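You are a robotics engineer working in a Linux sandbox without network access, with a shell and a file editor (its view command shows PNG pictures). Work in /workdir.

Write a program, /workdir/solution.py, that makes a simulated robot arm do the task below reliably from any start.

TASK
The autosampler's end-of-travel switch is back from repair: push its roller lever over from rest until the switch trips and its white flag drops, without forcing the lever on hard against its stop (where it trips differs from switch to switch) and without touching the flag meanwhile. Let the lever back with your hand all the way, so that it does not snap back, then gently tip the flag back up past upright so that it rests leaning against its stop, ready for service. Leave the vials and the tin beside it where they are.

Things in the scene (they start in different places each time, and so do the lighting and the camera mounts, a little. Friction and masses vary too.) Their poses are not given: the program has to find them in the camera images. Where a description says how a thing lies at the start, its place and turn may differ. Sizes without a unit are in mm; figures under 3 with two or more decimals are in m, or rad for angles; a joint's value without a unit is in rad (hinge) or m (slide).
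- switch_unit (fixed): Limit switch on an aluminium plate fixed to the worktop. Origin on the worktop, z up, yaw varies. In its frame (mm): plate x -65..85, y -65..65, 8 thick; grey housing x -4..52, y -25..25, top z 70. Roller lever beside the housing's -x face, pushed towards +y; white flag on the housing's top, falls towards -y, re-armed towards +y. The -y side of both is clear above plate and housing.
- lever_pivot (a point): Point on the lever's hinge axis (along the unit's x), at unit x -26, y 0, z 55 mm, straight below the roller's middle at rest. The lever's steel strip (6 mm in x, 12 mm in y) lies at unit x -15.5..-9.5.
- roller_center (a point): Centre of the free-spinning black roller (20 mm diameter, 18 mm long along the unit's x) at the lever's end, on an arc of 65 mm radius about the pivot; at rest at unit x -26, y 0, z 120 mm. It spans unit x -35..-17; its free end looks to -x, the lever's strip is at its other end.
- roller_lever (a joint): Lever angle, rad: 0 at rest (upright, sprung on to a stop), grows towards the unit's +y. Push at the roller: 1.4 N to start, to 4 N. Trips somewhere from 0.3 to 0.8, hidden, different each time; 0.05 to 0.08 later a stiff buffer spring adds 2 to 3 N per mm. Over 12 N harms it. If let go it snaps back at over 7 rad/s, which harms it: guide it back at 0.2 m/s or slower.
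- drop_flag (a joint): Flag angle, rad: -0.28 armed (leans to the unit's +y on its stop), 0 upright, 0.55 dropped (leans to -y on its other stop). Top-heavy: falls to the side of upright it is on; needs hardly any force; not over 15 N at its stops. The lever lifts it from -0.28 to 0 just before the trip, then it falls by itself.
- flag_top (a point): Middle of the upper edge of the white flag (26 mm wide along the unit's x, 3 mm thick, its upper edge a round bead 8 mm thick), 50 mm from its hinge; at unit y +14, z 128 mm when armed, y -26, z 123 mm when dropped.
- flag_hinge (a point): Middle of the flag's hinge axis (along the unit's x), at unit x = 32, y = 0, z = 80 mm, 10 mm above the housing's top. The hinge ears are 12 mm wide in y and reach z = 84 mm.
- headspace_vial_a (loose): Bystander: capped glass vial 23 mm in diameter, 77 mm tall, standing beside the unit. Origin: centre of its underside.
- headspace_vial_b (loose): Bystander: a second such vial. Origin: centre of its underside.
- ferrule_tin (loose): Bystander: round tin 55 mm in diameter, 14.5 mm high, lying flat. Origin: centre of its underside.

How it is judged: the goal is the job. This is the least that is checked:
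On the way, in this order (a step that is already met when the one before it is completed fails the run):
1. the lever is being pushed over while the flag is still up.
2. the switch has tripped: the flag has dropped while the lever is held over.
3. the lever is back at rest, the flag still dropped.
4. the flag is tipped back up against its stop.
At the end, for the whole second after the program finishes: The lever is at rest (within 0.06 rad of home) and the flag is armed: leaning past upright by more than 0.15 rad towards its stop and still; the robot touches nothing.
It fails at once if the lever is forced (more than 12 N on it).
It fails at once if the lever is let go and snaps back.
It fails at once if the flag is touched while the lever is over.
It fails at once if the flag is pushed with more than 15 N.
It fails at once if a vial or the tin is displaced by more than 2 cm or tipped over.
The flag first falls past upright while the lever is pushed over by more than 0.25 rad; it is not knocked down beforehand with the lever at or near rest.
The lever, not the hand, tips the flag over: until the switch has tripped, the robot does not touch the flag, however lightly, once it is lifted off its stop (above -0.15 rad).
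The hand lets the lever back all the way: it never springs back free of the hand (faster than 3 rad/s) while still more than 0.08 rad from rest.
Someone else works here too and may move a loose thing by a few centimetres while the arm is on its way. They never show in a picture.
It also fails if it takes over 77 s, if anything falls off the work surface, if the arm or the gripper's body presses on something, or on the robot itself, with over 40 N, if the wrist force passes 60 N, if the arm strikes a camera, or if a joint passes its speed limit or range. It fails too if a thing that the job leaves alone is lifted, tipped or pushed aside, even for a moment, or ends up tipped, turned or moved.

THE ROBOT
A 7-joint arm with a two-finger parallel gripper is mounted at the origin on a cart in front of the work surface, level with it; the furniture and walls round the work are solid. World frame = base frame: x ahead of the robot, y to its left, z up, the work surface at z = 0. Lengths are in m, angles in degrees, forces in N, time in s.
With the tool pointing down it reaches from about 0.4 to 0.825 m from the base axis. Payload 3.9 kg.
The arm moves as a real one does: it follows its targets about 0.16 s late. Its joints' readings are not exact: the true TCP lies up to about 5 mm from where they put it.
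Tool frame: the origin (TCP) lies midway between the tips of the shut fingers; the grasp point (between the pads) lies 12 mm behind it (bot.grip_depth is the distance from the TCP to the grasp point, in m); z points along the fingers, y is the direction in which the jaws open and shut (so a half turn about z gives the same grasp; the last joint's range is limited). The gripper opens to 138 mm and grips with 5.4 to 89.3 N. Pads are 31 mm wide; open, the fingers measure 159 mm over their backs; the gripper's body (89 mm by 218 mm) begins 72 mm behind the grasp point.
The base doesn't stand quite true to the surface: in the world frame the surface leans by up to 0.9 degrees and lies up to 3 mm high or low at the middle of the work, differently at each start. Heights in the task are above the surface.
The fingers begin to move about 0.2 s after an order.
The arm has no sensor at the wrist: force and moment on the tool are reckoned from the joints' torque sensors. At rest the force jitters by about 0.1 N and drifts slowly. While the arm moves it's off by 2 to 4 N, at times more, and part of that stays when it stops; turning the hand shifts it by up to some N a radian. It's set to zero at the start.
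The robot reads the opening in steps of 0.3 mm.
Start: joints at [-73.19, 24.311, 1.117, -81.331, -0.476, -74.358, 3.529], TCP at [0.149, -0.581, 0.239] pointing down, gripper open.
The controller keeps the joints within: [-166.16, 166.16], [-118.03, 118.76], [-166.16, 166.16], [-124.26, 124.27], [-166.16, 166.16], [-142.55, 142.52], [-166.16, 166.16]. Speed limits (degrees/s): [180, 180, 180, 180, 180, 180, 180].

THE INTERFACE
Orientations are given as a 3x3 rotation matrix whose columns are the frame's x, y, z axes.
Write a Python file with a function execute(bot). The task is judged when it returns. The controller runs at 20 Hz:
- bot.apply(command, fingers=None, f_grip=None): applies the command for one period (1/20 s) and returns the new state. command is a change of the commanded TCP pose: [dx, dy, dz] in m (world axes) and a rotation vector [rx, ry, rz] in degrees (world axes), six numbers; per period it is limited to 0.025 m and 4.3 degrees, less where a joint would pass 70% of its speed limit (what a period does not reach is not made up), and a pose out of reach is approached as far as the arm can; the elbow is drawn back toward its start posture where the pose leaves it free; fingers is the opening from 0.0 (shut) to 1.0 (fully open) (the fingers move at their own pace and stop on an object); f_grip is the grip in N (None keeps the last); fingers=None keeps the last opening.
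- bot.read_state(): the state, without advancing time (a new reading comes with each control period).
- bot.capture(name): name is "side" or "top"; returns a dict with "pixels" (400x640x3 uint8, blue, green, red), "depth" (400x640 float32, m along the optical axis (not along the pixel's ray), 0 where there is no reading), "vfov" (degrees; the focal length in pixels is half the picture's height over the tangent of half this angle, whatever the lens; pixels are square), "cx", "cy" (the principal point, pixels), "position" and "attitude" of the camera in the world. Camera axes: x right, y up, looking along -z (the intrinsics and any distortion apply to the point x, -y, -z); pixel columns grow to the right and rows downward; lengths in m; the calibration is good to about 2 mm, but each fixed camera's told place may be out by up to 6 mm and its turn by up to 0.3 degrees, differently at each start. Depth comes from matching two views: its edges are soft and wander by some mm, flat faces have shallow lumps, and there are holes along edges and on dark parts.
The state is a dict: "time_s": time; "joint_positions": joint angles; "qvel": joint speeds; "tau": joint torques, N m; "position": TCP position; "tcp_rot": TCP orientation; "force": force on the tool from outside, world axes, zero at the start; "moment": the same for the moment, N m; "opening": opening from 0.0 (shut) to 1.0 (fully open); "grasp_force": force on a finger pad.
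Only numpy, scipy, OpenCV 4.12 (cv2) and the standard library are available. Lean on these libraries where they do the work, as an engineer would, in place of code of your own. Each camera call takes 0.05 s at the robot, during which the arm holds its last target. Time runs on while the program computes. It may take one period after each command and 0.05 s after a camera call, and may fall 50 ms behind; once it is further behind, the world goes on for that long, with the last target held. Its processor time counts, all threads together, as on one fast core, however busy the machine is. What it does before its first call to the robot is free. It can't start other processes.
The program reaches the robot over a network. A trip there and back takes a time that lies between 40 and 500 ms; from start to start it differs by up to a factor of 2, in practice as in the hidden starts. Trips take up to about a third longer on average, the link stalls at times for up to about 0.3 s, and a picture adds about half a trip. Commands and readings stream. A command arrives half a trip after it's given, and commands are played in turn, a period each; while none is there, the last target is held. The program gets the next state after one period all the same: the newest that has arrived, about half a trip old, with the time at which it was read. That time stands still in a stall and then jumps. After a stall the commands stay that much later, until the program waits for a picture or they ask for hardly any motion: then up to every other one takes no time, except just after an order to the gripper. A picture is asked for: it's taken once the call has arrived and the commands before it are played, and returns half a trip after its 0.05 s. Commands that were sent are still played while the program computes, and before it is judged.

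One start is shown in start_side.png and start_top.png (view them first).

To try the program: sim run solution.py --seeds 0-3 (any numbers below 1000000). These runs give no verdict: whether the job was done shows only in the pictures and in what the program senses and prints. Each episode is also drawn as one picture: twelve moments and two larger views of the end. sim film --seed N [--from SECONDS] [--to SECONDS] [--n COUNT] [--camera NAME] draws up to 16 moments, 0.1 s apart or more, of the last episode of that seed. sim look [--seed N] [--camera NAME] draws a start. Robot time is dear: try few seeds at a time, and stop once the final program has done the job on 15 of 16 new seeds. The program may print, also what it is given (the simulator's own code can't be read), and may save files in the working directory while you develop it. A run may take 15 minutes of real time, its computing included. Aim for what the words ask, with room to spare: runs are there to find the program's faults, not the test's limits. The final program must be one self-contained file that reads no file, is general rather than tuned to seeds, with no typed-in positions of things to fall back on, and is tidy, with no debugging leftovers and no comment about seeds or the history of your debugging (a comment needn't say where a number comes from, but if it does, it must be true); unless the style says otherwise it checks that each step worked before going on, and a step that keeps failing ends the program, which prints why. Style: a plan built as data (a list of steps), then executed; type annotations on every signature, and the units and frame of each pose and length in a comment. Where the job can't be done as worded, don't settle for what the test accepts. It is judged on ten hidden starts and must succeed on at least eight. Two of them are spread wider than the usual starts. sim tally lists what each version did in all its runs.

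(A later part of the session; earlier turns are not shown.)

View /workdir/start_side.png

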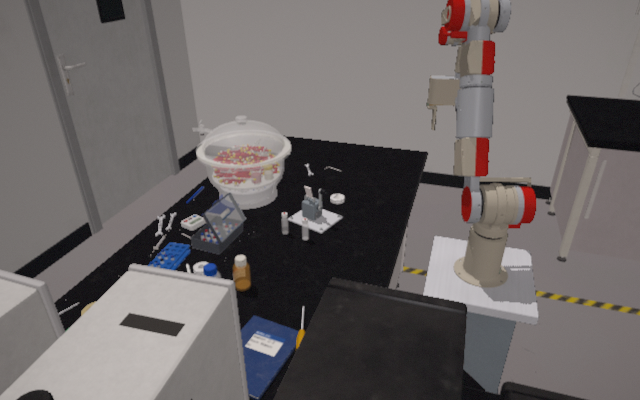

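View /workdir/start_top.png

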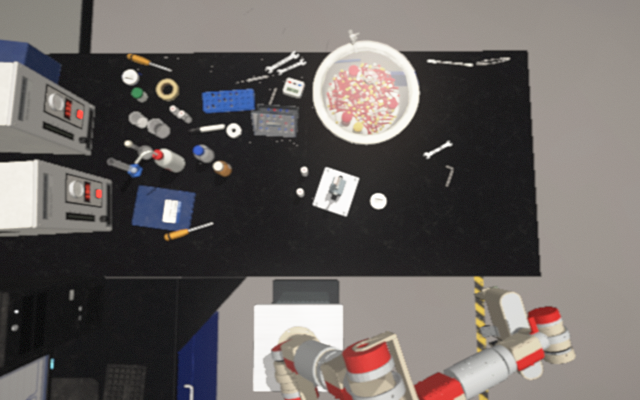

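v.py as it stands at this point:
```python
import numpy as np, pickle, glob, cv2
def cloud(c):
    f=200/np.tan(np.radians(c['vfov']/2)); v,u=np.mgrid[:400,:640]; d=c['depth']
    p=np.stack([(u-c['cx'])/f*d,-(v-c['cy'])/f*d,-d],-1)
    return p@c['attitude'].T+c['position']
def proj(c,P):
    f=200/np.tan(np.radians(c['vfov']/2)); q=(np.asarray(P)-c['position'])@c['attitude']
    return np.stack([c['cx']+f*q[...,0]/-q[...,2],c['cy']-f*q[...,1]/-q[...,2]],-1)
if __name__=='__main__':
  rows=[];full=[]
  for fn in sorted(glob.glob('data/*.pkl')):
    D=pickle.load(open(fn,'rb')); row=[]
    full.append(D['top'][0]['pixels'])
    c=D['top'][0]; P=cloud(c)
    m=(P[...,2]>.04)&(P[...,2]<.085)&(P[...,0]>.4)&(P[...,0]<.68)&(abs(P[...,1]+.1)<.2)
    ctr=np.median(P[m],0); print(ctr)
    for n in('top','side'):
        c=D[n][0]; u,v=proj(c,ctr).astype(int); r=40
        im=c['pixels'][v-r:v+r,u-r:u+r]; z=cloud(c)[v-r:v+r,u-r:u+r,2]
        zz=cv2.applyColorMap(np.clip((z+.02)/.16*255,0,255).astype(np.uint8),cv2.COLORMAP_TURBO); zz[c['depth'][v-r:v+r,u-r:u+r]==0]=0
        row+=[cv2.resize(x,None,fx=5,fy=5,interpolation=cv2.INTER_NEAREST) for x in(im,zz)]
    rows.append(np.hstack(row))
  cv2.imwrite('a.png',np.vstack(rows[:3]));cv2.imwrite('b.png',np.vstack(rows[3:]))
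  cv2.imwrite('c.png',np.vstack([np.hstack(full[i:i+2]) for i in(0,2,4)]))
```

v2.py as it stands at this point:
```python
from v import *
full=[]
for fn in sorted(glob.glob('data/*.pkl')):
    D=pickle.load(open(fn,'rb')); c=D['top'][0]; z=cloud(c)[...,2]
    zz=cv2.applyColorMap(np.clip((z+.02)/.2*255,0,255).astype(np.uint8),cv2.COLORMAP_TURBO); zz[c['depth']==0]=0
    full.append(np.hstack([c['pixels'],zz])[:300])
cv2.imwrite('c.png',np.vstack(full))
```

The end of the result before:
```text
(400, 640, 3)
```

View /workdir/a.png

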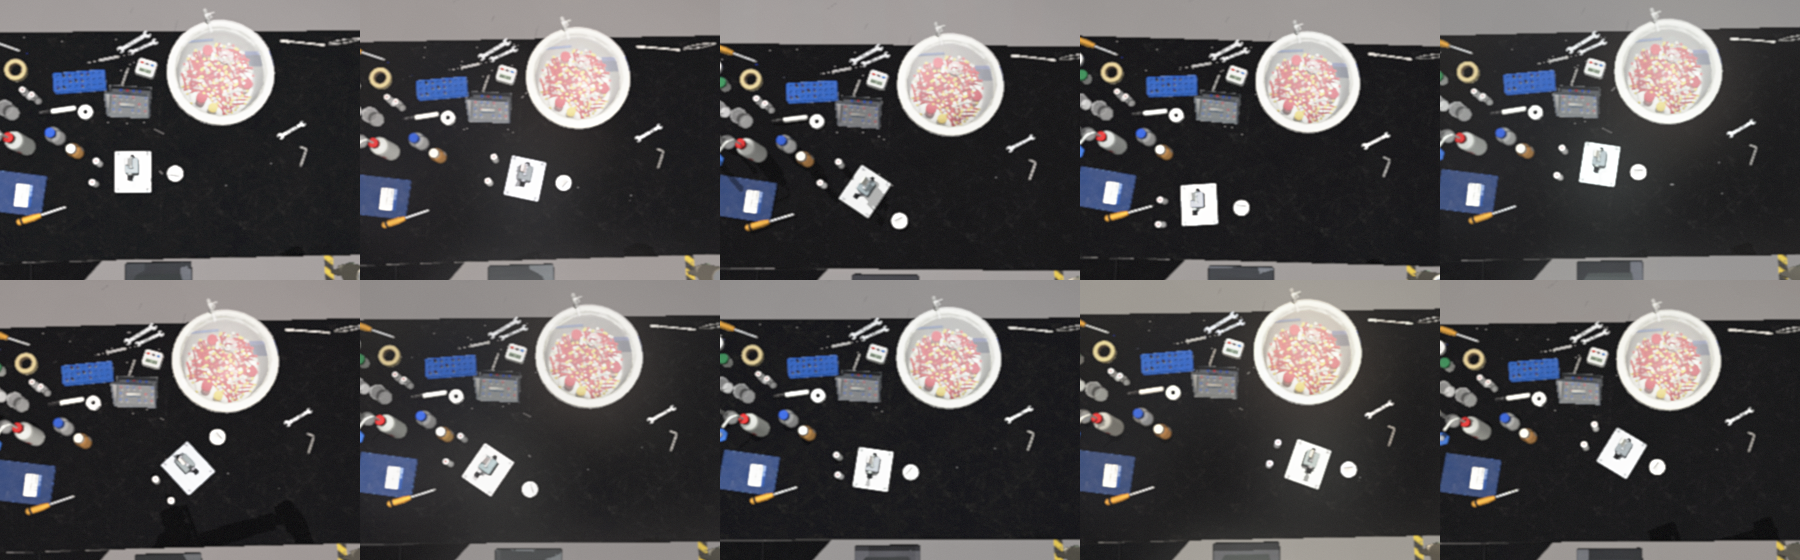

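```bash
cd /workdir; cat > close.py <<'E'
import numpy as np, pickle
from scipy.spatial.transform import Rotation as R
def execute(bot):
    caps=[]
    def hold(T,**k):
        for _ in range(int(T*20)): s=bot.apply(np.zeros(6),**k)
        return s
    s=hold(1); cur=[s['position'].copy(),R.from_matrix(s['tcp_rot'])]
    def go(p,r,T,**k):
        p=np.array(p);p0,r0=cur; n=int(round(T*20)); rv=(r*r0.inv()).as_rotvec(degrees=True); u=np.linspace(0,1,n+1); u=u*u*(3-2*u)
        for a,b in zip(u[:-1],u[1:]): bot.apply(np.r_[(p-p0)*(b-a),rv*(b-a)],**k)
        cur[:]=p,r
    def cap(tag):
        hold(.8); caps.append((tag,bot.capture('side'),bot.capture('top'),hold(.05))); s=caps[-1][3]; print(tag,s['position']-cur[0],s['joint_positions'].round(),s['opening'])
    cap('bg')
    down=R.from_matrix([[1,0,0],[0,-1,0],[0,0,-1]])
    go([.5,-.35,.35],down,2.5)
    h=R.from_euler('x',-90,degrees=True)*down
    go([.42,-.33,.8],h,3.5,fingers=.4); cap('narrow')
    go([.42,-.33,.8],R.from_euler('y',90,degrees=True)*h,2.5); cap('broad')
    hold(1,fingers=0); cap('broad shut')
    go([.42,-.33,.8],R.from_euler('y',45,degrees=True)*h,1.5); cap('45')
    pickle.dump(caps,open('close.pkl','wb'))
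E
sim run close.py --seeds 1
cat > an2.py <<'E'
from v import *
caps=pickle.load(open('close.pkl','rb'))
ims=[]
for tag,a,c,s in caps[1:]:
    # rectify onto the horizontal plane through the TCP: 3 px per mm
    T=s['tcp_rot']; z=T[:,2]; w=np.cross([0,0,1],z); w/=np.linalg.norm(w)
    b,a_=np.mgrid[-130:130:1/3,-280:20:1/3]
    P=s['position']+a_[...,None]*z/1e3+b[...,None]*w/1e3
    uv=proj(c,P).astype(np.float32); im=cv2.remap(c['pixels'],uv[...,0],uv[...,1],cv2.INTER_CUBIC)
    for k in range(-280,21,20): cv2.line(im,((k+280)*3,0),((k+280)*3,15),(0,0,255)); cv2.putText(im,str(k),((k+280)*3-10,28),0,.35,(0,255,255))
    for k in range(-120,121,20): cv2.line(im,(885,(k+130)*3),(900,(k+130)*3),(0,0,255)); cv2.putText(im,str(k),(850,(k+130)*3),0,.35,(0,255,255))
    cv2.circle(im,(840,390),2,(0,0,255),-1); ims.append(im); print(c['position']-s['position'])
cv2.imwrite('a.png',np.vstack([np.hstack(ims[:2]),np.hstack(ims[2:])]))
E
python3 an2.py
```

View /workdir/a.png

```text
seed 1: ran (22.62 s)
  peaks (forces smoothed over 0.04 s; joint_speed as a share of its limit): {'wrist_N': 3.24, 'joint_speed': 0.3}
  printed:
    bg [ 1.77350268e-05 -1.94649241e-04  2.75239155e-04] [-73.  25.   1. -82.  -0. -74.   3.] 0.9994185201337404
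    narrow [-0.00117738 -0.00287748  0.00914315] [ -1.   1.   1. -85. -90. -89.  -4.] 0.39976740805349614
    broad [-0.0014778  -0.00291908  0.00971471] [  4.   2.  -4. -82. -89. -90. -95.] 0.39976740805349614
    broad shut [-0.00141408 -0.00293905  0.009713  ] [  6.   3.  -6. -82. -89. -90. -95.] 0.003997674080534961
    45 [-0.0015085  -0.00295808  0.00981002] [  7.   2.  -7. -83. -89. -89. -50.] 0.003997674080534961
seed 1 drawn, picture: /workdir/pics/film_8_1.png
1 run
[-0.01631535  0.27871975  0.59656839]
[-0.01601493  0.27876135  0.59599682]
[-0.01607865  0.27878132  0.59599854]
[-0.01598423  0.27880035  0.59590151]
```

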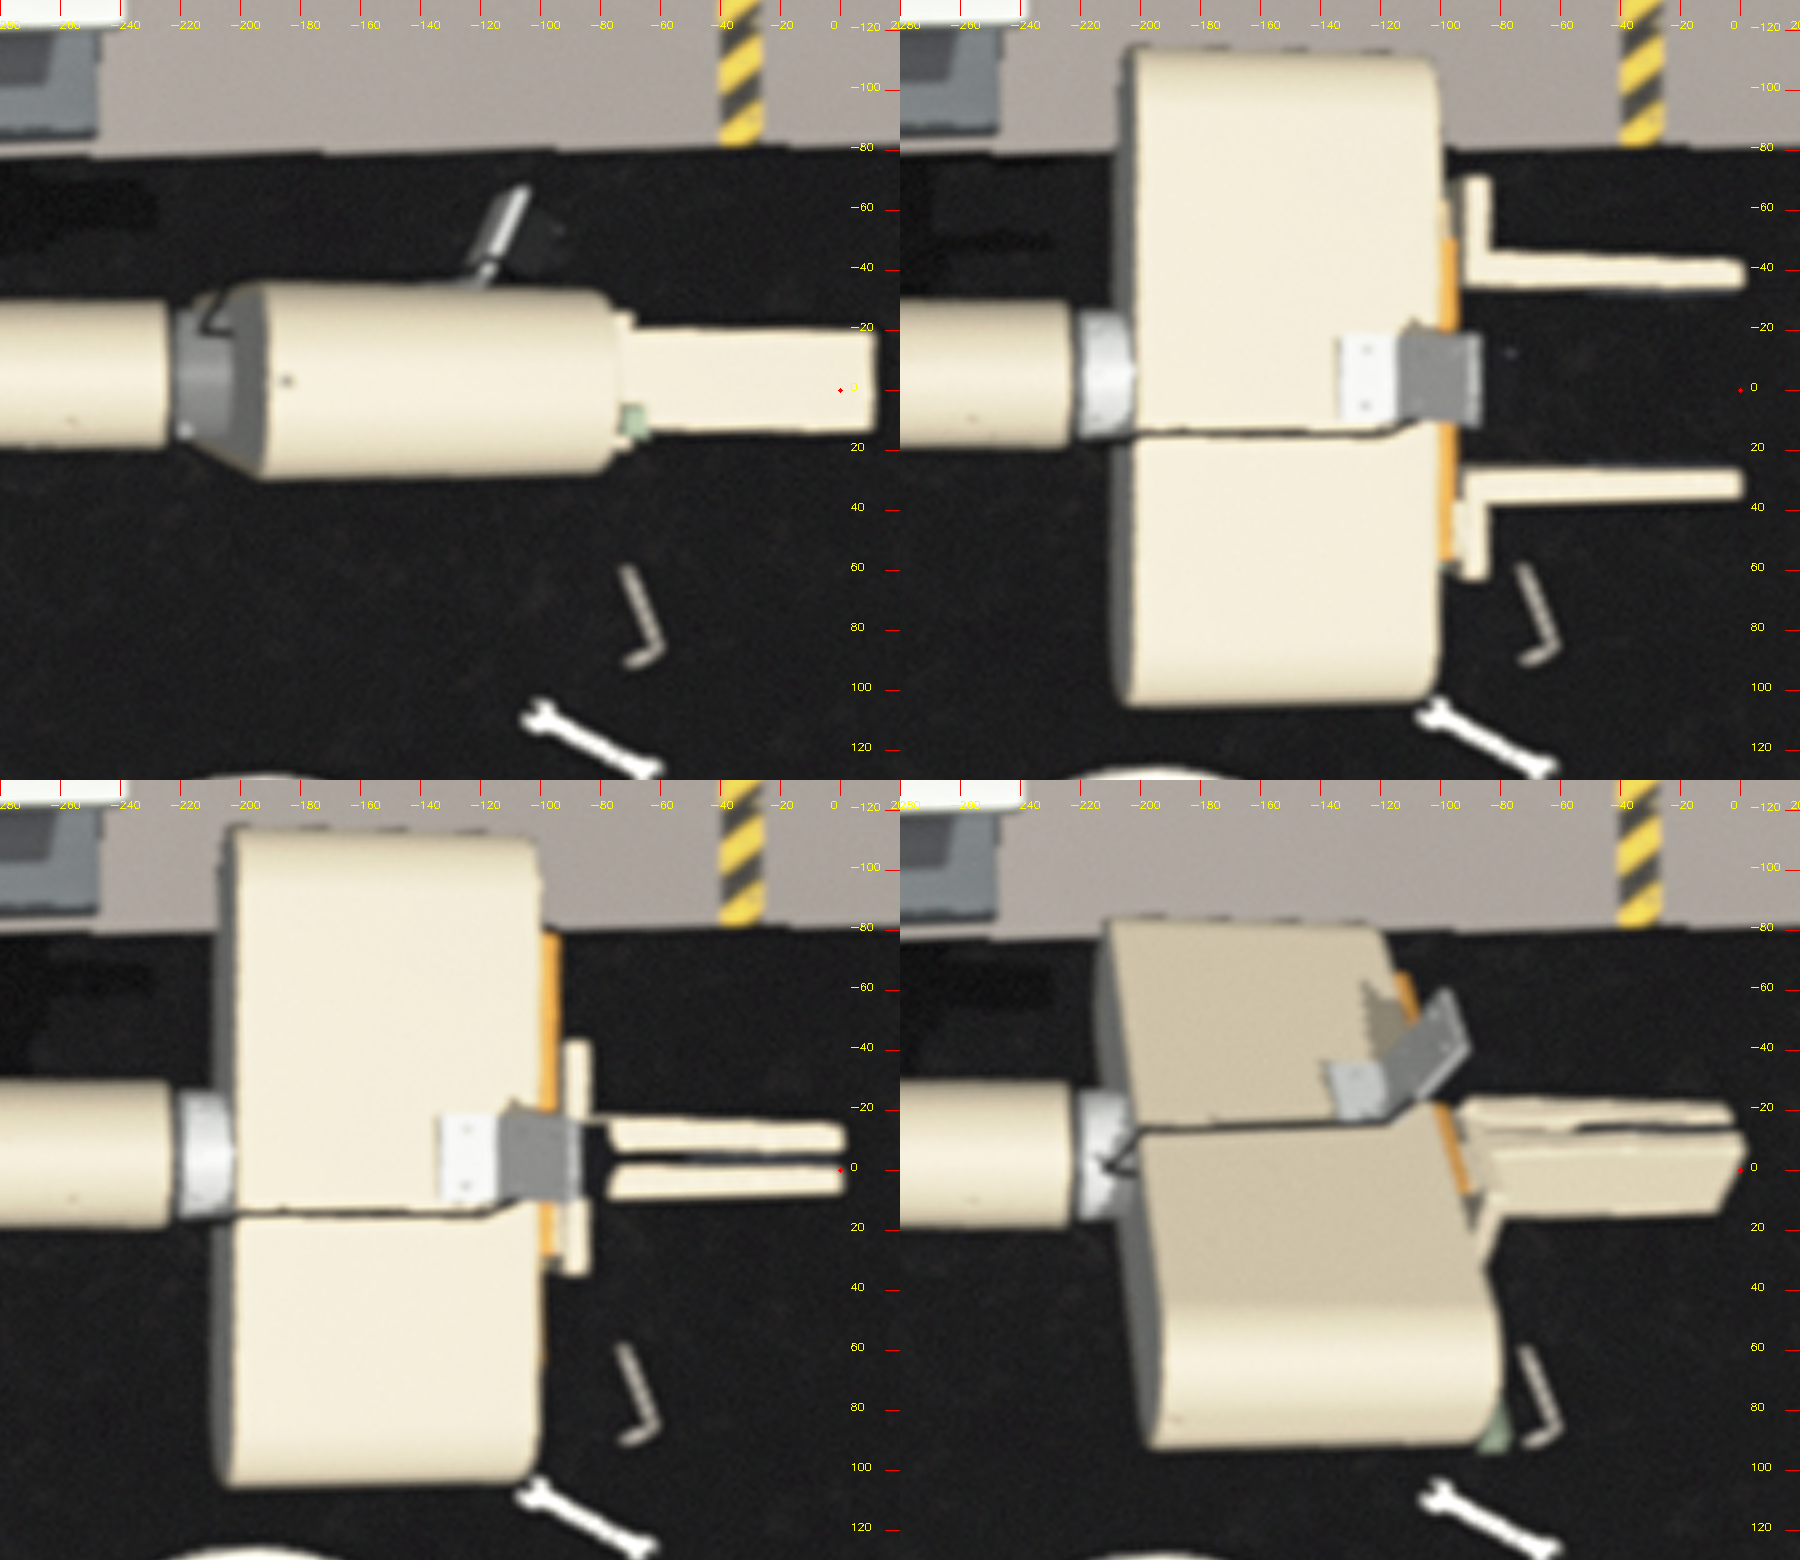

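```bash
cd /workdir; cat > solution.py <<'E'
"""Trip a roller-lever limit switch, let the lever back, and re-arm its drop flag.

The top camera finds the switch's plate and then the gripper, so that the errors of camera
and arm cancel. The back of the shut fingers walks the roller along its arc in small steps,
the hand leaning so that the camera can watch the flag, and stops once the flag has fallen.

Lengths are in m, angles in rad, forces in N and times in s, unless a comment says otherwise.
Frames:
  world  the base frame as the arm's joint readings give it
  seen   the base frame as the top camera gives it (up to about 15 mm from world)
  unit   the switch's frame: origin on the worktop, z up, the lever pushed towards +y
  tool   origin at the TCP, z along the fingers, y along the jaws' travel
"""
from __future__ import annotations

import itertools
from dataclasses import dataclass, field
from typing import Any, Callable, Optional, Sequence

import cv2
import numpy as np
from scipy.ndimage import map_coordinates
from scipy.optimize import least_squares
from scipy.spatial import ConvexHull, cKDTree
from scipy.spatial.transform import Rotation

Array = np.ndarray

# The switch (m, unit frame; joint angles in rad).
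PLATE_CENTRE = np.array([0.010, 0.0, 0.008])  # middle of the top face
PLATE_HALF = np.array([0.075, 0.065])
HOUSING_TOP = np.array([0.024, 0.0, 0.070])  # middle of the top face
PIVOT = np.array([-0.026, 0.0, 0.055])
LEVER_LENGTH = 0.065
ROLLER_RADIUS = 0.010
FLAG_HINGE = np.array([0.032, 0.0, 0.080])
FLAG_LENGTH = 0.050
FLAG_HALF_WIDTH = 0.013
BEAD_RADIUS = 0.004
FLAG_ARMED, FLAG_DROPPED = -0.28, 0.55
VIAL_HEIGHT = 0.077

# The hand (m, tool frame).
FINGER_BACK = 0.011  # |y| of the shut fingers' backs
BODY_RADIUS = 0.028  # the body is a slab with round ends...
BODY_END = 0.081  # ...whose centres lie at this |y|
BODY_FRONT, BODY_REAR = -0.102, -0.203  # z of its two faces
WRIST_Z = -0.343
POINTING_DOWN = Rotation.from_euler("x", np.pi)  # tool in the unit frame

# The arm (m; height in the world frame).
SHOULDER_HEIGHT, UPPER_ARM, FOREARM = 0.234, 0.502, 0.406
WRIST_REACH = (0.460, 0.880)  # shoulder to wrist, short of the elbow's limits
PERIOD = 0.05  # s

# Pushing the lever.
LEVER_PUSH_X = -0.037  # m, unit frame: the finger covers the roller but misses the strip
TIP_OVERLAP = 0.015  # m that the fingertip reaches past the point of contact
LEVER_CLEAR = -0.22  # rad: the finger stands off the resting roller
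LEVER_BEFORE_TRIP = 0.20  # rad
LEVER_GIVE_UP = 0.92  # rad
STEP_ARMED, STEP_CAREFUL = 0.022, 0.012  # rad per look
BUFFER_FORCE = 2.5  # N of rise within a few steps that betrays the buffer

# Tipping the flag: y of the finger's back (m, unit frame). The flag is upright at -4 mm,
# and would be pinched against its stop at +10 mm.
FLAG_CLEAR_Y = -0.043
FLAG_PUSH_YS = (0.001, 0.006, 0.011)  # one per attempt

HOVER_HEIGHT = 0.19  # m, TCP above the worktop, clear of the switch and the vials


class StepFailed(Exception):
    """A step did not have the effect it should have had."""


@dataclass(frozen=True)
class Pose:
    """A frame within a parent frame."""

    position: Array  # m, parent frame
    rotation: Rotation  # own axes to the parent's

    def to_parent(self, points: Array) -> Array:
        return points @ self.rotation.as_matrix().T + self.position

    def to_local(self, points: Array) -> Array:
        return (points - self.position) @ self.rotation.as_matrix()

    def compose(self, child: Pose) -> Pose:
        return Pose(self.to_parent(child.position), self.rotation * child.rotation)

    def shifted(self, offset: Sequence[float]) -> Pose:
        """This pose moved by `offset` (m, parent frame)."""
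        return Pose(self.position + offset, self.rotation)


# --------------------------------------------------------------------------- geometry

def roller_centre(angle: float) -> Array:
    """The roller's centre (m, unit frame) at a lever angle."""
    return PIVOT + LEVER_LENGTH * np.array([0.0, np.sin(angle), np.cos(angle)])


def flag_top(angle: float) -> Array:
    """The middle of the flag's bead (m, unit frame) at a flag angle."""
    return FLAG_HINGE + FLAG_LENGTH * np.array([0.0, -np.sin(angle), np.cos(angle)])


def leaning(tilt: float, pitch: float) -> Rotation:
    """Tool in the unit frame, the wrist leaning by `tilt` to +y and by `pitch` to -x."""
    return Rotation.from_euler("yx", [-pitch, -tilt]) * POINTING_DOWN


def finger_on(centre: Array, radius: float, lean: Rotation) -> Pose:
    """TCP pose (unit frame) with a finger's back on a round part's -y side (m, unit frame)."""
    return Pose(centre + lean.apply([0.0, radius + FINGER_BACK, TIP_OVERLAP]), lean)


def lever_pose(angle: float, lean: Rotation) -> Pose:
    """TCP pose (unit frame) that holds the lever at `angle`."""
    return finger_on(np.r_[LEVER_PUSH_X, roller_centre(angle)[1:]], ROLLER_RADIUS, lean)


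def flag_pose(back_y: float, lean: Rotation) -> Pose:
    """TCP pose (unit frame) level with the flag, the finger's back at `back_y` (m, unit)."""
    return finger_on(np.array([FLAG_HINGE[0], back_y, flag_top(FLAG_DROPPED)[2]]), 0.0, lean)


def body_outline() -> Array:
    """Points round both faces of the gripper's body (m, tool frame)."""
    turn = np.linspace(0.0, np.pi, 13)
    end = np.c_[BODY_RADIUS * np.cos(turn), BODY_END + BODY_RADIUS * np.sin(turn)]
    ring = np.r_[end, -end]
    return np.vstack([np.c_[ring, np.full(len(ring), z)] for z in (BODY_FRONT, BODY_REAR)])


def robot_spheres(tcp: Pose) -> Optional[tuple[Array, Array]]:
    """Centres (m, same frame as `tcp`) and radii (m) round hand and forearm, if in reach."""
    wrist = tcp.to_parent(np.array([0.0, 0.0, WRIST_Z]))
    shoulder = np.array([0.0, 0.0, SHOULDER_HEIGHT])
    span = np.linalg.norm(wrist - shoulder)
    if not WRIST_REACH[0] < span < WRIST_REACH[1]:
        return None
    along = (wrist - shoulder) / span
    up = np.array([0.0, 0.0, 1.0]) - along[2] * along
    ahead = (UPPER_ARM**2 - FOREARM**2 + span**2) / (2 * span)
    elbow = shoulder + ahead * along + np.sqrt((UPPER_ARM**2 - ahead**2) / (up @ up)) * up
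    body = np.array([[0.0, y, z] for y in np.linspace(-BODY_END, BODY_END, 7)
                     for z in np.linspace(BODY_FRONT - 0.015, BODY_REAR + 0.015, 4)])
    arm = np.linspace(wrist, elbow, 9)
    radii = np.r_[np.full(len(body), BODY_RADIUS), np.full(len(arm), 0.065)]  # m
    return np.r_[tcp.to_parent(body), arm], radii


# --------------------------------------------------------------------------- vision

class View:
    """One picture of the top camera."""

    def __init__(self, shot: dict[str, Any]) -> None:
        self.grey = cv2.cvtColor(shot["pixels"], cv2.COLOR_BGR2GRAY)
        self.depth = shot["depth"]  # m along the optical axis
        self.camera = Pose(np.asarray(shot["position"]), Rotation.from_matrix(shot["attitude"]))  # seen
        self.focal = self.grey.shape[0] / 2 / np.tan(np.radians(shot["vfov"]) / 2)  # px
        self.centre = np.array([shot["cx"], shot["cy"]])  # px

    def project(self, points: Array) -> Array:
        """Pixels (column, row) of points (m, seen frame)."""
        local = self.camera.to_local(points)
        return self.centre + self.focal * local[..., :2] * [1, -1] / -local[..., 2:]

    def brightness(self, points: Array) -> Array:
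        """Grey levels at which points (m, seen frame) show."""
        pixels = np.moveaxis(self.project(points), -1, 0)
        return map_coordinates(self.grey, pixels[::-1], float, order=1)

    def cloud(self, around: Array, reach: int) -> Array:
        """Measured points (m, seen frame) within `reach` pixels of a point (m, seen frame)."""
        middle = self.project(around).round().astype(int)
        left, top = np.maximum(middle - reach, 0)
        rows, cols = np.nonzero(self.depth[top:middle[1] + reach + 1, left:middle[0] + reach + 1])
        pixels = np.c_[cols + left, rows + top]
        rays = np.c_[(pixels - self.centre) * [1, -1] / self.focal, -np.ones(len(pixels))]
        return self.camera.to_parent(rays * self.depth[pixels[:, 1], pixels[:, 0], None])

    def edges(self) -> tuple[Array, Array]:
        """Sub-pixel points where something bright meets the black worktop, and their normals."""
        slope = np.dstack([cv2.Sobel(self.grey, cv2.CV_32F, *order) for order in ((1, 0), (0, 1))])
        strength = np.linalg.norm(slope, axis=2)
        by_worktop = cv2.erode(self.grey, np.ones((5, 5), np.uint8)) < 65
        rows, cols = np.nonzero((cv2.Canny(self.grey, 60, 100, L2gradient=True) > 0) & by_worktop)
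        points = np.c_[cols, rows].astype(float)
        outward = -slope[rows, cols] / strength[rows, cols, None]
        before, on, after = (map_coordinates(strength, (points + side * outward).T[::-1], order=1)
                             for side in (-1, 0, 1))
        peak = 0.5 * (after - before) / np.maximum(2 * on - before - after, 1.0)
        return points + np.clip(peak, -1, 1)[:, None] * outward, outward


def fit_outline(view: View, edges: tuple[Array, Array], model: Callable[[Array], Array],
                guess: Array) -> tuple[Array, Array]:
    """Fit a convex shape's outline to edges; `model` maps parameters to points (m, seen frame).

    Returns the parameters, and the normals of the edge points that lie on the fitted outline.
    """
    def against_outline(params: Array, points: Array) -> tuple[Array, Array]:
        sides = ConvexHull(view.project(model(params))).equations
        distances = points @ sides[:, :2].T + sides[:, 2]  # px
        return distances.max(axis=1), sides[distances.argmax(axis=1), :2]

    points, normals = edges
    params = guess
    for gate in (7.0, 2.5, 1.2):  # px
        distance, outward = against_outline(params, points)
        near = (np.abs(distance) < gate) & (np.sum(outward * normals, axis=1) > 0.9)
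        if near.sum() < 20:
            return params, normals[:0]
        params = least_squares(lambda p: against_outline(p, points[near])[0], params,
                               loss="cauchy", f_scale=gate / 3, x_scale="jac").x
    return params, normals[near]


def search_plate(view: View) -> Array:
    """Centre x, y (m, seen frame) and yaw (modulo pi) of the best plate-sized bright patch."""
    cell = 0.005  # m
    reachable = np.stack(np.meshgrid(np.arange(0.22, 0.92, cell), np.arange(-0.62, 0.62, cell),
                                     PLATE_CENTRE[2], indexing="ij"), axis=-1)[:, :, 0]  # m, seen
    bright = np.clip((view.brightness(reachable) - 60) / 110, 0, 1).astype(np.float32)
    offsets = np.moveaxis(np.mgrid[-25:26, -25:26], 0, -1) * cell  # m
    best_score, best = -np.inf, np.zeros(3)
    for yaw in np.radians(np.arange(-90, 90, 5)):
        turn = Rotation.from_euler("z", yaw).as_matrix()[:2, :2]
        outside = (np.abs(offsets @ turn) - PLATE_HALF).max(axis=-1)  # m
        rim, surround = (outside < 0) & (outside > -0.025), (outside > 0.003) & (outside < 0.018)
        score = cv2.filter2D(bright, -1, rim / rim.sum() - surround / surround.sum())
        if score.max() > best_score:
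            cell_index = np.unravel_index(score.argmax(), score.shape)
            best_score, best = score.max(), np.r_[reachable[cell_index][:2], yaw]
    return best


def locate_unit(view: View) -> Pose:
    """The unit's pose in the seen frame."""
    guess = search_plate(view)
    cloud = view.cloud(np.r_[guess[:2], 0.0], 50)  # m, seen
    worktop = cloud[(np.abs(cloud[:, 2]) < 0.03) & (view.brightness(cloud) < 65)]
    if len(worktop) < 500:
        raise StepFailed("no plate on the worktop in the picture")
    height = np.median(worktop[:, 2])  # m, seen

    def unit_at(params: Array) -> Pose:
        turn = Rotation.from_euler("z", params[2])
        return Pose(np.r_[params[:2], height] - turn.apply([PLATE_CENTRE[0], 0.0, 0.0]), turn)

    corners = PLATE_CENTRE + np.c_[PLATE_HALF * [[1, 1], [1, -1], [-1, -1], [-1, 1]], np.zeros(4)]
    params, matched = fit_outline(view, view.edges(), lambda p: unit_at(p).to_parent(corners), guess)
    if len(matched) < 70:
        raise StepFailed("the plate's outline does not fit the picture")

    def roller_contrast(unit: Pose) -> float:
        flag, roller = view.brightness(unit.to_parent(np.array([flag_top(FLAG_ARMED), roller_centre(0.0)])))
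        return flag - roller

    unit = max((unit_at(params + [0.0, 0.0, half_turn]) for half_turn in (0.0, np.pi)), key=roller_contrast)
    if not lever_at_rest(view, unit):
        raise StepFailed("no upright lever on the plate")
    return unit


def locate_hand(view: View, empty: View, tcp: Pose) -> Array:
    """Where the hand shows less where the arm puts it (m, seen minus world); `tcp` is in world."""
    cloud = tcp.to_local(view.cloud(tcp.to_parent(np.array([0.0, 0.0, BODY_REAR])), 55))  # m, tool
    on_rear = np.all(np.abs(np.abs(cloud) - [0.0, 0.065, -BODY_REAR]) < [0.014, 0.022, 0.025], axis=1)
    rise = BODY_REAR - np.median(cloud[on_rear, 2]) if on_rear.sum() > 20 else 0.0  # m

    points, normals = view.edges()
    cols, rows = points.round().astype(int).T
    backdrop = cv2.dilate(empty.grey, np.ones((5, 5), np.uint8))
    own = backdrop[np.minimum(rows, backdrop.shape[0] - 1), np.minimum(cols, backdrop.shape[1] - 1)] < 75
    body = tcp.to_parent(body_outline())  # m, world
    shift, matched = fit_outline(view, (points[own], normals[own]),
                                 lambda p: body + np.r_[p, rise], np.zeros(2))
    print("  hand", np.round(np.r_[shift, rise] * 1e3, 1), on_rear.sum(), np.linalg.eigvalsh(matched.T @ matched))
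    if np.linalg.eigvalsh(matched.T @ matched)[0] < 5 or np.linalg.norm(shift) > 0.022:
        raise StepFailed("too little of the gripper's outline shows")
    return np.r_[shift, rise]


def lever_at_rest(view: View, unit: Pose) -> bool:
    """Whether the roller shows upright over its pivot; `unit` is in the seen frame."""
    roller = roller_centre(0.0)
    cloud = unit.to_local(view.cloud(unit.to_parent(roller), 8))  # m, unit
    raised = cloud[(cloud[:, 2] > 0.095) & (cloud[:, 2] < 0.15) & (cloud[:, 0] < 0.0)]
    dark = view.brightness(unit.to_parent(roller[None]))[0] < 110
    return bool(dark and (len(raised) < 5 or abs(np.median(raised[:, 1])) < 0.012))


def flag_offset(view: View, unit: Pose) -> Optional[float]:
    """y (m, unit frame) of the flag's upper part, or None if hidden; `unit` is in the seen frame."""
    cloud = unit.to_local(view.cloud(unit.to_parent(flag_top(0.15)), 14))  # m, unit
    x, y, z = cloud.T
    flag = (np.abs(x - FLAG_HINGE[0]) < FLAG_HALF_WIDTH + 0.003) & (np.abs(y) < 0.045) & (z > 0.09) & (z < 0.145)
    if flag.sum() < 8:
        return None
    return float(np.average(y[flag], weights=z[flag] - 0.09))


# --------------------------------------------------------------------------- choice of posture

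def choose_lean(view: View, unit: Pose, poses: Callable[[Rotation], list[Pose]],
                tilts: Sequence[float], watched: Sequence[Array]) -> Rotation:
    """The hand's lean (unit frame) for a push through `poses` (unit frame).

    It must be in reach and clear the surroundings, and should leave the camera's view of the
    `watched` points (m, unit frame) open. `tilts` (rad) lists the preferred tilt first.
    """
    cloud = view.cloud(unit.position, 110)  # m, seen
    beside = np.abs(unit.to_local(cloud) - PLATE_CENTRE)[:, :2] > PLATE_HALF
    obstacles = cKDTree(cloud[beside.any(axis=1) & (cloud[:, 2] > 0.05) & (cloud[:, 0] > 0.35)])
    sights = [unit.to_parent(point) - view.camera.position for point in watched]
    sights = [sight / np.linalg.norm(sight) for sight in sights]

    def merit(tilt: float, pitch: float) -> float:
        spheres = [robot_spheres(unit.compose(pose)) for pose in poses(leaning(tilt, pitch))]
        if any(sphere is None for sphere in spheres):
            return -np.inf
        centres, radii = (np.concatenate(part) for part in zip(*spheres))
        over_vials = np.min(centres[:, 2] - radii) - unit.position[2] - VIAL_HEIGHT  # m
        room = min(over_vials, np.min(obstacles.query(centres, distance_upper_bound=0.1)[0] - radii))  # m
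        if room < 0.008:
            return -np.inf
        view_gap = min((np.min(np.linalg.norm(np.cross(centres - view.camera.position, sight), axis=1) - radii)
                        for sight in sights), default=0.0)  # m
        merit.info[tilt, pitch] = (room, view_gap)
        return 3 * min(room, 0.025) + min(view_gap, 0.035) - 0.02 * (abs(tilt - tilts[0]) + abs(pitch))

    merit.info = {}
    options = list(itertools.product(tilts, np.radians([0, 5, 10, 15, 20, 25])))
    merits = [merit(*option) for option in options]
    if max(merits) == -np.inf:
        raise StepFailed("no posture reaches the switch with room to spare")
    choose_lean.info = np.r_[np.degrees(options[np.argmax(merits)]), np.array(merit.info[options[np.argmax(merits)]]) * 1e3]
    return leaning(*options[np.argmax(merits)])


def choose_lever_lean(view: View, unit: Pose) -> Rotation:
    watched = [flag_top(angle) + [side * 0.008, 0.0, 0.0] for angle in (FLAG_ARMED, FLAG_DROPPED) for side in (-1, 1)]
    return choose_lean(view, unit, lambda lean: [lever_pose(a, lean) for a in (LEVER_CLEAR, 0.3, 0.85)],
                       np.radians([22, 28, 34, 16, 10, 4]), watched)


def choose_flag_lean(view: View, unit: Pose) -> Rotation:
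    return choose_lean(view, unit, lambda lean: [flag_pose(y, lean) for y in (FLAG_CLEAR_Y, FLAG_PUSH_YS[-1])],
                       [0.0], [])
E
cat > off.py <<'E'
import pickle,glob,time,numpy as np
from solution import *
np.set_printoptions(precision=1,suppress=True,linewidth=170)
for fn in sorted(glob.glob('data/*.pkl')):
    D=pickle.load(open(fn,'rb'))
    for c in D['top'][:3]:
        t=time.process_time(); v=View(c); u=locate_unit(v); t1=time.process_time()-t
        fl=Pose(u.to_parent(np.array([.02,0,0])),u.rotation*Rotation.from_euler('z',np.pi))
        pts=np.array([flag_top(FLAG_ARMED), roller_centre(0.0)])
        print(u.position*1e3,u.rotation.as_euler('zyx',degrees=True)[0].round(1),round(t1,2),flag_offset(v,u),v.brightness(u.to_parent(pts)),v.brightness(fl.to_parent(pts)))
    t=time.process_time();choose_lever_lean(v,u);print('   ',choose_lean.info,time.process_time()-t)
for r in(.44,.48,.54,.62):
  for az in(-30,-10,20):
    row=[]
    for ry in(-55,-30,0,30,55):
        u=Pose(r*np.array([np.cos(np.radians(az)),np.sin(np.radians(az)),0]),Rotation.from_euler('z',az+ry,degrees=True))
        try: choose_lever_lean(v,u); row.append('%3d %3d %3d %4d'%tuple(choose_lean.info))
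        except StepFailed: row.append('      none      ')
    print(r,'%3d'%az,' | '.join(row))
E
python3 off.py
```

```text
[ 454.6 -263.3    1. ] 13.5 0.16 0.00629124204962317 [224.7  58.9] [253.9 205.3]
[ 454.7 -263.2    1.7] 13.5 0.14 0.003974672003875784 [225.9  58.1] [254.  205.4]
[ 454.7 -263.3    1.3] 13.5 0.13 0.0025911929319318194 [225.1  58.6] [254. 205.]
    [ 4.  10.  88.9 37.5] 0.014139587000000065
[ 457.2 -152.4    1.5] -32.8 0.14 0.006596507619063541 [241.1  40.7] [117.3 171.9]
[ 457.4 -151.1    1.4] -33.8 0.14 0.005031886369060103 [236.7  52.8] [122.3 168.5]
[ 457.4 -151.1    0.9] -33.8 0.15 0.005091420290352754 [236.4  53.7] [121.6 169.2]
    [22.  10.  63.6 38.7] 0.021831613999999888
[ 543.1 -240.7    7.1] -62.0 0.16 0.008359773229230977 [245.1  51.7] [134.7 191.3]
[ 543.1 -240.7    7.3] -62.0 0.15 0.008278703442904075 [244.9  52. ] [134.9 190.4]
[ 543.1 -240.7    7.3] -62.0 0.15 0.007147613218123491 [244.9  52.8] [133.9 190.5]
    [22.  15.  61.8 33.7] 0.03598889199999977
[488.8 171.6  -3. ] 28.2 0.15 0.006924187949549683 [239.8  41.4] [123.  224.6]
[488.8 171.6  -3.3] 28.2 0.15 0.009382839218477951 [239.5  42.4] [124.3 224.6]
[488.8 171.6  -2.9] 28.1 0.15 0.005440814702526332 [239.6  42.3] [124.5 224.7]
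    [16.   5.  74.  18.7] 0.014844747999999797
[613.5  -6.1  -6.2] -4.9 0.16 0.008327977086599386 [246.2  51.7] [132.5 170.3]
[613.5  -6.   -5.6] -4.9 0.14 0.01157560823939786 [246.8  49.6] [132.5 169. ]
[613.5  -6.   -5.3] -4.9 0.14 0.010306275639120047 [246.6  49.5] [133.1 168.3]
    [22.  15.  60.5 36.4] 0.02483438799999993
[477.9  69.   -4.6] -21.1 0.13 0.009386719768915985 [233.7  53.9] [157.6 204.4]
[477.9  68.8  -4.6] -20.9 0.12 0.009059716916091923 [233.6  53.4] [157.5 204.3]
[478.   69.   -4.6] -21.1 0.13 0.009113185832310253 [233.6  54.3] [156.7 204.7]
    [22.   5.  64.6 34.1] 0.01765173099999995
0.44 -30  22  14  61   44 |  22  10  63   36 |  34   0  43   15 |       none       |       none      
0.44 -10  22   5  48   36 |  22   5  34   34 |  34   0  15   20 |       none       |       none      
0.44  20  22   0  64   37 |  22   5  64   38 |  34   0  43   13 |       none       |       none      
0.48 -30  22  14  61   41 |  22  14  61   42 |  28   5  54   25 |   4   0  90  -23 |       none      
0.48 -10  22   5  64   34 |  22  10  30   39 |  22   5  23   28 |   4   0  90  -34 |       none      
0.48  20  22   0  64   36 |  22   5  64   35 |  22   5  64   20 |   4   0  90  -60 |       none      
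0.54 -30  22  14  54   37 |  22  14  61   36 |  22  14  61   39 |   4  10  88   21 |   4  10  88   44
0.54 -10  22  10  63   39 |  22  10  59   34 |  22  14  32   41 |  28   0  32    8 |   4  14  86   49
0.54  20  22   0  64   33 |  22  10  63   39 |  22  14  61   34 |  16   5  74   -4 |   4  14  66    5
0.62 -30   4  20  23   43 |  22  20  50   37 |  22  20  59   41 |  22  14  61   36 |  22  10  63   34
0.62 -10  22  10  63   35 |  22  14  61   36 |  22  14  54   33 |  22  14  56   35 |  16  14  54   39
0.62  20  22   5  59   38 |  22  14  61   41 |  22  20  59   35 |   4  25  80   43 |  16  25  65   46
```

```bash
cd /workdir; python3 - <<'E'
s=open('solution.py').read()
a=s.index('def leaning('); b=s.index('def body_outline')
s=s[:a]+'''@dataclass(frozen=True)
class Posture:
    """How the hand is held while the back of its leading finger pushes towards the unit's +y."""

    tilt: float = 0.0  # rad, the wrist leaning to the unit's +y
    pitch: float = 0.0  # rad, the wrist leaning to the unit's -x
    opening: float = 0.0  # share of the full opening

    def touching(self, centre: Array, radius: float) -> Pose:
        """TCP pose (unit frame) with the finger on a round part's -y side (m, unit frame)."""
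        lean = Rotation.from_euler("yx", [-self.pitch, -self.tilt]) * POINTING_DOWN
        back = FINGER_BACK + self.opening * FULL_OPENING / 2  # m
        return Pose(centre + lean.apply([0.0, radius + back, TIP_OVERLAP]), lean)

    def at_lever(self, angle: float) -> Pose:
        """TCP pose (unit frame) that holds the lever at `angle`."""
        return self.touching(np.r_[LEVER_PUSH_X, roller_centre(angle)[1:]], ROLLER_RADIUS)

    def at_flag(self, back_y: float) -> Pose:
        """TCP pose (unit frame) level with the bead, the finger's back at `back_y` (m, unit frame)."""
        return self.touching(np.array([FLAG_HINGE[0], back_y, flag_top(FLAG_DROPPED)[2]]), 0.0)


'''+s[b:]
s=s.replace("FINGER_BACK = 0.011  # |y| of the shut fingers' backs","FULL_OPENING = 0.138\nFINGER_BACK = 0.011  # |y| of the shut fingers' backs")
s=s.replace("WRIST_REACH = (0.460,","WRIST_REACH = (0.447,")
a=s.index('def choose_lean(')
s=s[:a]+'''def choose_posture(view: View, unit: Pose, options: Sequence[Posture],
                   push: Callable[[Posture], list[Pose]], watched: Sequence[Array]) -> Posture:
    """The best of `options` (the first is preferred) for the TCP poses of a `push` (unit frame).

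    It must be in reach and clear the surroundings, and should leave the camera's view of the
    `watched` points (m, unit frame) open. `unit` is in the seen frame.
    """
    cloud = view.cloud(unit.position, 110)  # m, seen
    beside = np.abs(unit.to_local(cloud) - PLATE_CENTRE)[:, :2] > PLATE_HALF
    obstacles = cKDTree(cloud[beside.any(axis=1) & (cloud[:, 2] > 0.05) & (cloud[:, 0] > 0.35)])
    sights = [unit.to_parent(point) - view.camera.position for point in watched]
    sights = [sight / np.linalg.norm(sight) for sight in sights]
    info = {}

    def merit(posture: Posture) -> float:
        spheres = [robot_spheres(unit.compose(pose), posture.opening) for pose in push(posture)]
        if any(sphere is None for sphere in spheres):
            return -np.inf
        centres, radii = (np.concatenate(part) for part in zip(*spheres))
        over_vials = np.min(centres[:, 2] - radii) - unit.position[2] - VIAL_HEIGHT  # m
        room = min(over_vials, np.min(obstacles.query(centres, distance_upper_bound=0.1)[0] - radii))  # m
        if room < 0.008:
            return -np.inf
        view_gap = min((np.min(np.linalg.norm(np.cross(centres - view.camera.position, sight), axis=1) - radii)
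                        for sight in sights), default=0.0)  # m
        info[posture] = (room, view_gap)
        oddness = abs(posture.tilt - options[0].tilt) + posture.pitch + 0.2 * posture.opening
        return 3 * min(room, 0.025) + min(view_gap, 0.035) - 0.02 * oddness

    merits = [merit(posture) for posture in options]
    if max(merits) == -np.inf:
        raise StepFailed("no posture reaches the switch with room to spare")
    best = options[int(np.argmax(merits))]
    choose_posture.info = np.r_[np.degrees([best.tilt, best.pitch]), best.opening, np.array(info[best]) * 1e3]
    return best


def choose_lever_posture(view: View, unit: Pose) -> Posture:
    tilts, pitches = np.radians([22, 28, 34, 16, 10, 4]), np.radians([0, 5, 10, 15, 20, 25])
    options = [Posture(*values) for values in itertools.product(tilts, pitches, (0.0, 1.0))]
    watched = [flag_top(angle) + [dx, 0.0, 0.0] for angle in (FLAG_ARMED, FLAG_DROPPED) for dx in (-0.008, 0.008)]
    return choose_posture(view, unit, options, lambda p: [p.at_lever(a) for a in (LEVER_CLEAR, 0.3, 0.85)], watched)


def choose_flag_posture(view: View, unit: Pose) -> Posture:
    options = [Posture(pitch=pitch) for pitch in np.radians([0, 5, 10, 15, 20])]
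    return choose_posture(view, unit, options, lambda p: [p.at_flag(y) for y in (FLAG_CLEAR_Y, FLAG_PUSH_YS[-1])], [])


# --------------------------------------------------------------------------- motion

class Arm:
    """Smooth moves on top of the robot's interface."""

    def __init__(self, bot: Any) -> None:
        self.bot = bot
        self.opening = 0.0  # share of the full opening
        self.state = bot.read_state()
        self.target = self.measured()  # commanded TCP, world

    def measured(self) -> Pose:
        """The TCP's pose (world) in the newest state."""
        return Pose(np.array(self.state["position"]), Rotation.from_matrix(self.state["tcp_rot"]))

    def command(self, pose: Pose) -> None:
        """Command a TCP pose (world) for one period."""
        turn = (pose.rotation * self.target.rotation.inv()).as_rotvec(degrees=True)
        self.state = self.bot.apply(np.r_[pose.position - self.target.position, turn],
                                    fingers=self.opening, f_grip=GRIP_FORCE)
        self.target = pose

    def hold(self, duration: float) -> None:
        for _ in range(round(duration / PERIOD)):
            self.command(self.target)

    def follow(self, path: Callable[[float], Pose], duration: float) -> None:
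        """Run along `path` (0..1 to TCP poses in world), starting and ending gently."""
        periods = max(2, round(duration / PERIOD))
        for share in np.arange(1, periods + 1) / periods:
            self.command(path(share**3 * (10 - 15 * share + 6 * share**2)))

    def move(self, goal: Pose, speed: float) -> None:
        """Go to a TCP pose (world) at a mean `speed` (m/s), sweeping round the base."""
        start = self.target
        ends = np.array([[np.hypot(x, y), np.arctan2(y, x), z] for x, y, z in (start.position, goal.position)])
        turn = (goal.rotation * start.rotation.inv()).as_rotvec()

        def path(share: float) -> Pose:
            radius, bearing, z = ends[0] + share * (ends[1] - ends[0])
            return Pose(np.array([radius * np.cos(bearing), radius * np.sin(bearing), z]),
                        Rotation.from_rotvec(share * turn) * start.rotation)

        distance = np.linalg.norm(goal.position - start.position)  # m
        self.follow(path, max(0.5, distance / speed, np.linalg.norm(turn) / TURN_SPEED))

    def look(self) -> View:
        """A picture, taken once all commands so far have been played."""
        view = View(self.bot.capture("top"))
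        self.state = self.bot.read_state()
        return view

    def settle(self) -> None:
        """Wait until the arm stands still, and take where it stands as the target."""
        anchor = self.state
        self.hold(0.5)
        for _ in range(80):
            self.hold(PERIOD)
            if np.linalg.norm(self.state["position"] - anchor["position"]) > 0.0003:
                anchor = self.state
            elif self.state["time_s"] - anchor["time_s"] > 0.25:
                self.target = self.measured()
                return
        raise StepFailed("the arm does not come to rest")

    def reach(self, goal: Pose, speed: float) -> None:
        """Move to a TCP pose (world) and make sure of having arrived."""
        for _ in range(3):
            self.move(goal, speed)
            self.settle()
            miss = np.linalg.norm(self.target.position - goal.position)  # m
            if miss < 0.0015 and (self.target.rotation * goal.rotation.inv()).magnitude() < 0.015:
                return
        raise StepFailed(f"the arm stays {miss * 1e3:.0f} mm short of its goal")


# --------------------------------------------------------------------------- the steps

@dataclass
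class Job:
    """What the steps find out and hand on."""

    arm: Arm
    first_view: View = field(init=False)  # taken with the arm out of the way
    unit_seen: Pose = field(init=False)  # seen frame
    unit: Pose = field(init=False)  # world frame
    lever_posture: Posture = field(init=False)
    flag_posture: Posture = field(init=False)
    lever_angle: float = LEVER_CLEAR  # rad at which the finger stands
    flag_attempts: int = 0


def hovering(pose: Pose) -> Pose:
    """A TCP pose (world) lifted to the hover height."""
    return pose.shifted([0.0, 0.0, max(0.0, HOVER_HEIGHT - pose.position[2])])


def swing_lever(job: Job, angle: float, speed: float) -> None:
    """Take the finger along the roller's arc to `angle` at a mean `speed` (rad/s)."""
    start, job.lever_angle = job.lever_angle, angle
    job.arm.follow(lambda share: job.unit.compose(job.lever_posture.at_lever(start + share * (angle - start))),
                   abs(angle - start) / speed)


def find_switch(job: Job) -> None:
    job.first_view = job.arm.look()
    job.unit_seen = locate_unit(job.first_view)
    job.lever_posture = choose_lever_posture(job.first_view, job.unit_seen)
    print("  unit", job.unit_seen.position.round(4), job.unit_seen.rotation.as_euler("zyx", degrees=True)[0], choose_posture.info)
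    job.flag_posture = choose_flag_posture(job.first_view, job.unit_seen)


def calibrate_hand(job: Job) -> None:
    job.arm.reach(job.unit_seen.compose(Pose(np.array([0.0, 0.0, HOVER_HEIGHT]), POINTING_DOWN)), TRAVEL_SPEED)
    job.unit = job.unit_seen.shifted(-locate_hand(job.arm.look(), job.first_view, job.arm.measured()))


def approach_roller(job: Job) -> None:
    ready = job.unit.compose(job.lever_posture.at_lever(LEVER_CLEAR))
    job.arm.opening = job.lever_posture.opening
    job.arm.reach(hovering(ready), TRAVEL_SPEED)
    job.arm.reach(ready, NEAR_SPEED)


def trip_switch(job: Job) -> None:
    swing_lever(job, LEVER_BEFORE_TRIP, 0.25)
    job.arm.hold(0.5)
    normal = job.arm.target.rotation.apply([0, -1, 0])
    forces = []
    while job.lever_angle < LEVER_GIVE_UP:
        view = job.arm.look()
        offset = flag_offset(view, job.unit_seen)
        forces.append(-job.arm.state["force"] @ normal)
        print("  %.2f %.3f" % (job.arm.state["time_s"], job.lever_angle), offset and round(offset * 1e3, 1), round(forces[-1], 2))
        if offset is not None and offset < -0.009:
            job.arm.hold(0.5)
            job.arm.look()
            return
        if forces[-1] - min(forces[-5:]) > BUFFER_FORCE:
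            return
        swing_lever(job, job.lever_angle + 0.015, 0.15)
        job.arm.hold(0.15)


def let_lever_back(job: Job) -> None:
    swing_lever(job, LEVER_CLEAR, 0.3)
    job.arm.settle()
    job.arm.look()
    job.arm.move(hovering(job.arm.target), NEAR_SPEED)


def rearm_flag(job: Job) -> None:
    arm = job.arm
    arm.opening = 0.0
    ready = job.unit.compose(job.flag_posture.at_flag(FLAG_CLEAR_Y))
    arm.reach(hovering(ready), NEAR_SPEED)
    arm.reach(ready, NEAR_SPEED)
    arm.bot.capture("side")
    for y in np.arange(-0.028, 0.002, 0.002):
        arm.move(job.unit.compose(job.flag_posture.at_flag(y)), 0.02)
        arm.bot.capture("side")
    arm.hold(0.5)
    arm.bot.capture("side")
    arm.move(ready, 0.03)
    arm.move(hovering(ready), NEAR_SPEED)
    aside = Pose(np.zeros(3), Rotation.from_euler("z", -0.6)).compose(arm.target)
    arm.reach(aside, TRAVEL_SPEED)
    view = arm.look()
    print("  end", flag_offset(view, job.unit_seen), lever_at_rest(view, job.unit_seen))


def execute(bot: Any) -> None:
    job = Job(Arm(bot))
    for step in (find_switch, calibrate_hand, approach_roller, trip_switch, let_lever_back, rearm_flag):
        print(step.__name__, round(job.arm.state["time_s"], 1))
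        step(job)
'''
s=s.replace('''def robot_spheres(tcp: Pose) ->''','''def robot_spheres(tcp: Pose, opening: float) ->''')
s=s.replace('''    arm = np.linspace(wrist, elbow, 9)
    radii = np.r_[np.full(len(body), BODY_RADIUS), np.full(len(arm), 0.065)]  # m
    return np.r_[tcp.to_parent(body), arm], radii''','''    arm = np.linspace(wrist, elbow, 9)
    radii = np.r_[np.full(len(body), BODY_RADIUS), np.full(len(arm), 0.065)]  # m
    return np.r_[tcp.to_parent(body), arm], radii''')
s=s.replace("PERIOD = 0.05  # s\n","PERIOD = 0.05  # s\nTRAVEL_SPEED, NEAR_SPEED = 0.22, 0.07  # m/s, mean\nTURN_SPEED = 0.55  # rad/s, mean\nGRIP_FORCE = 40.0  # N\n")
open('solution.py','w').write(s)
E
cat > wrap.txt <<'E'

_execute = execute
def execute(bot):
    import pickle
    class Rec:
        def __init__(s): s.log=[]; s.caps=[]; s.job=None
        def read_state(s): return bot.read_state()
        def apply(s,c,**k):
            st=bot.apply(c,**k); s.log.append((np.array(c),st)); return st
        def capture(s,n):
            c=bot.capture(n); s.caps.append((n,c,bot.read_state(),s.job and s.job.lever_angle,len(s.log))); return c
    r=Rec(); J=Job
    def mk(*a,**k):
        r.job=J(*a,**k); return r.job
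    globals()['Job']=mk
    try: _execute(r)
    finally:
        globals()['Job']=J
        j=r.job; P=lambda p:p and (p.position,p.rotation.as_matrix())
        lp=getattr(j,'lever_posture',None)
        pickle.dump(dict(log=r.log,caps=r.caps,seen=P(getattr(j,'unit_seen',None)),unit=P(getattr(j,'unit',None)),post=lp and (lp.tilt,lp.pitch,lp.opening)),open('rec/%d.pkl'%(r.caps[0][1]['position'][0]*1e6),'wb'))
        print('rec %d'%(r.caps[0][1]['position'][0]*1e6))
E
mkdir -p rec; cat solution.py wrap.txt > dev.py
sed -i 's/choose_lever_lean/choose_lever_posture/g; s/choose_lean/choose_posture/g; s/%3d %3d %3d %4d/%3d %3d %d %3d %4d/; s/for r in(.44,/for r in(.44,.46,/' off.py; python3 off.py | tail -15; sim run dev.py --seeds 2
```

```text
0.44 -30  22  14 0  61   44 |  22  10 0  63   36 |  28   0 0  54   17 |   4   0 1  95   -4 |   4   5 1  94   34
0.44 -10  22   5 0  48   36 |  22   5 0  34   34 |  22   0 0  33   19 |  10   0 1  94  -27 |   4  10 1  93   36
0.44  20  22   0 0  64   37 |  22   5 0  64   38 |  22   0 0  64   11 |  10   0 1  94  -62 |   4  10 1  71   -7
0.46 -30  22  14 0  61   42 |  22  10 0  63   34 |  28   5 0  54   28 |   4   5 1  94   17 |   4  10 1  93   51
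0.46 -10  22   5 0  58   35 |  22  10 0  31   41 |  22   5 0  27   30 |   4   5 1  94    0 |   4  10 1  93   34
0.46  20  22   0 0  64   37 |  22   5 0  64   37 |  22   5 0  64   23 |   4   5 1  59  -37 |   4  20 1  52   45
0.48 -30  22  14 0  61   41 |  22  14 0  61   42 |  28   5 0  54   25 |   4  10 1  93   41 |  10  10 1  93   50
0.48 -10  22   5 0  64   34 |  22  10 0  30   39 |  22   5 0  23   28 |   4  10 1  93   23 |  10  14 1  91   52
0.48  20  22   0 0  64   36 |  22   5 0  64   35 |  22   5 0  64   20 |   4  10 1  71  -13 |   4  20 1  52   42
0.54 -30  22  14 0  54   37 |  22  14 0  61   36 |  22  14 0  61   39 |  16  14 1  90   48 |  22  10 1  89   43
0.54 -10  22  10 0  63   39 |  22  10 0  59   34 |  22  14 0  32   41 |  16  14 1  90   36 |  22  14 1  87   48
0.54  20  22   0 0  64   33 |  22  10 0  63   39 |  22  14 0  61   34 |  10  20 1  70   30 |  16  25 1  58   49
0.62 -30  22  20 1  53   41 |  22  20 0  50   37 |  22  20 0  59   41 |  22  14 0  61   36 |  22  10 0  63   34
0.62 -10  22  10 0  63   35 |  22  14 0  61   36 |  22  14 0  54   33 |  22  14 0  56   35 |  22  14 0  61   43
0.62  20  22   5 0  59   38 |  22  14 0  61   41 |  22  20 0  59   35 |  22  20 0  59   31 |  16  25 0  65   46
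seed 2: stopped at 65.27 s: the program stopped with an error, or used up its computing time (65.27 s, 0.16 s of it while the program computed)
  peaks (forces smoothed over 0.04 s; joint_speed as a share of its limit): {'wrist_N': 3.47, 'joint_speed': 0.38}
  printed:
    Traceback (most recent call last):
      File "/workdir/dev.py", line 563, in execute
        pickle.dump(dict(log=r.log,caps=r.caps,seen=P(getattr(j,'unit_seen',None)),unit=P(getattr(j,'unit',None)),post=lp and (lp.tilt,lp.pitch,lp.opening)),open('rec/%d.pkl'%(r.caps[0][1]['position'][0]*1e6),'wb'))
        ~~~~~~~~~~~^^^^^^^^^^^^^^^^^^^^^^^^^^^^^^^^^^^^^^^^^^^^^^^^^^^^^^^^^^^^^^^^^^^^^^^^^^^^^^^^^^^^^^^^^^^^^^^^^^^^^^^^^^^^^^^^^^^^^^^^^^^^^^^^^^^^^^^^^^^^^^^^^^^^^^^^^^^^^^^^^^^^^^^^^^^^^^^^^^^^^^^^^^^^^^^^^^^^
    OSError: [Errno 27] File too large
    find_switch 0.0
      unit [ 0.4572 -0.1524  0.0015] -32.787539812236616 [22.         10.          0.         63.55848942 38.67502455]
    calibrate_hand 0.3
      hand [6.8 5.1 0.3] 170 [16.611658 37.388332]
    approach_roller 6.5
    trip_switch 13.5
      16.16 0.200 6.9 0.85
      16.79 0.215 6.6 0.95
      17.43 0.230 5.7 1.35
      18.07 0.245 4.4 1.43
      18.77 0.260 7.8 1.0
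      19.55 0.275 4.2 0.95
      20.20 0.290 5.1 0.93
      20.93 0.305 3.4 1.03
      21.60 0.320 4.6 1.34
      22.23 0.335 6.7 1.17
      22.92 0.350 2.9 1.7
      23.56 0.365 4.3 2.2
      24.19 0.380 2.1 1.87
      24.79 0.395 1.8 2.52
      25.48 0.410 1.7 2.68
      26.16 0.425 -2.3 2.82
      26.92 0.440 0.4 4.07
      27.60 0.455 1.5 4.12
      28.29 0.470 -0.6 3.73
      28.94 0.485 0.2 3.54
      29.65 0.500 -0.3 4.05
      30.26 0.515 -5.2 3.7
      31.15 0.530 -3.0 3.57
      31.78 0.545 -17.9 3.27
    let_lever_back 32.8
    rearm_flag 37.6
      end 0.007072098979612328 True
seed 2 drawn, picture: /workdir/pics/film_9_2.png
1 run
```

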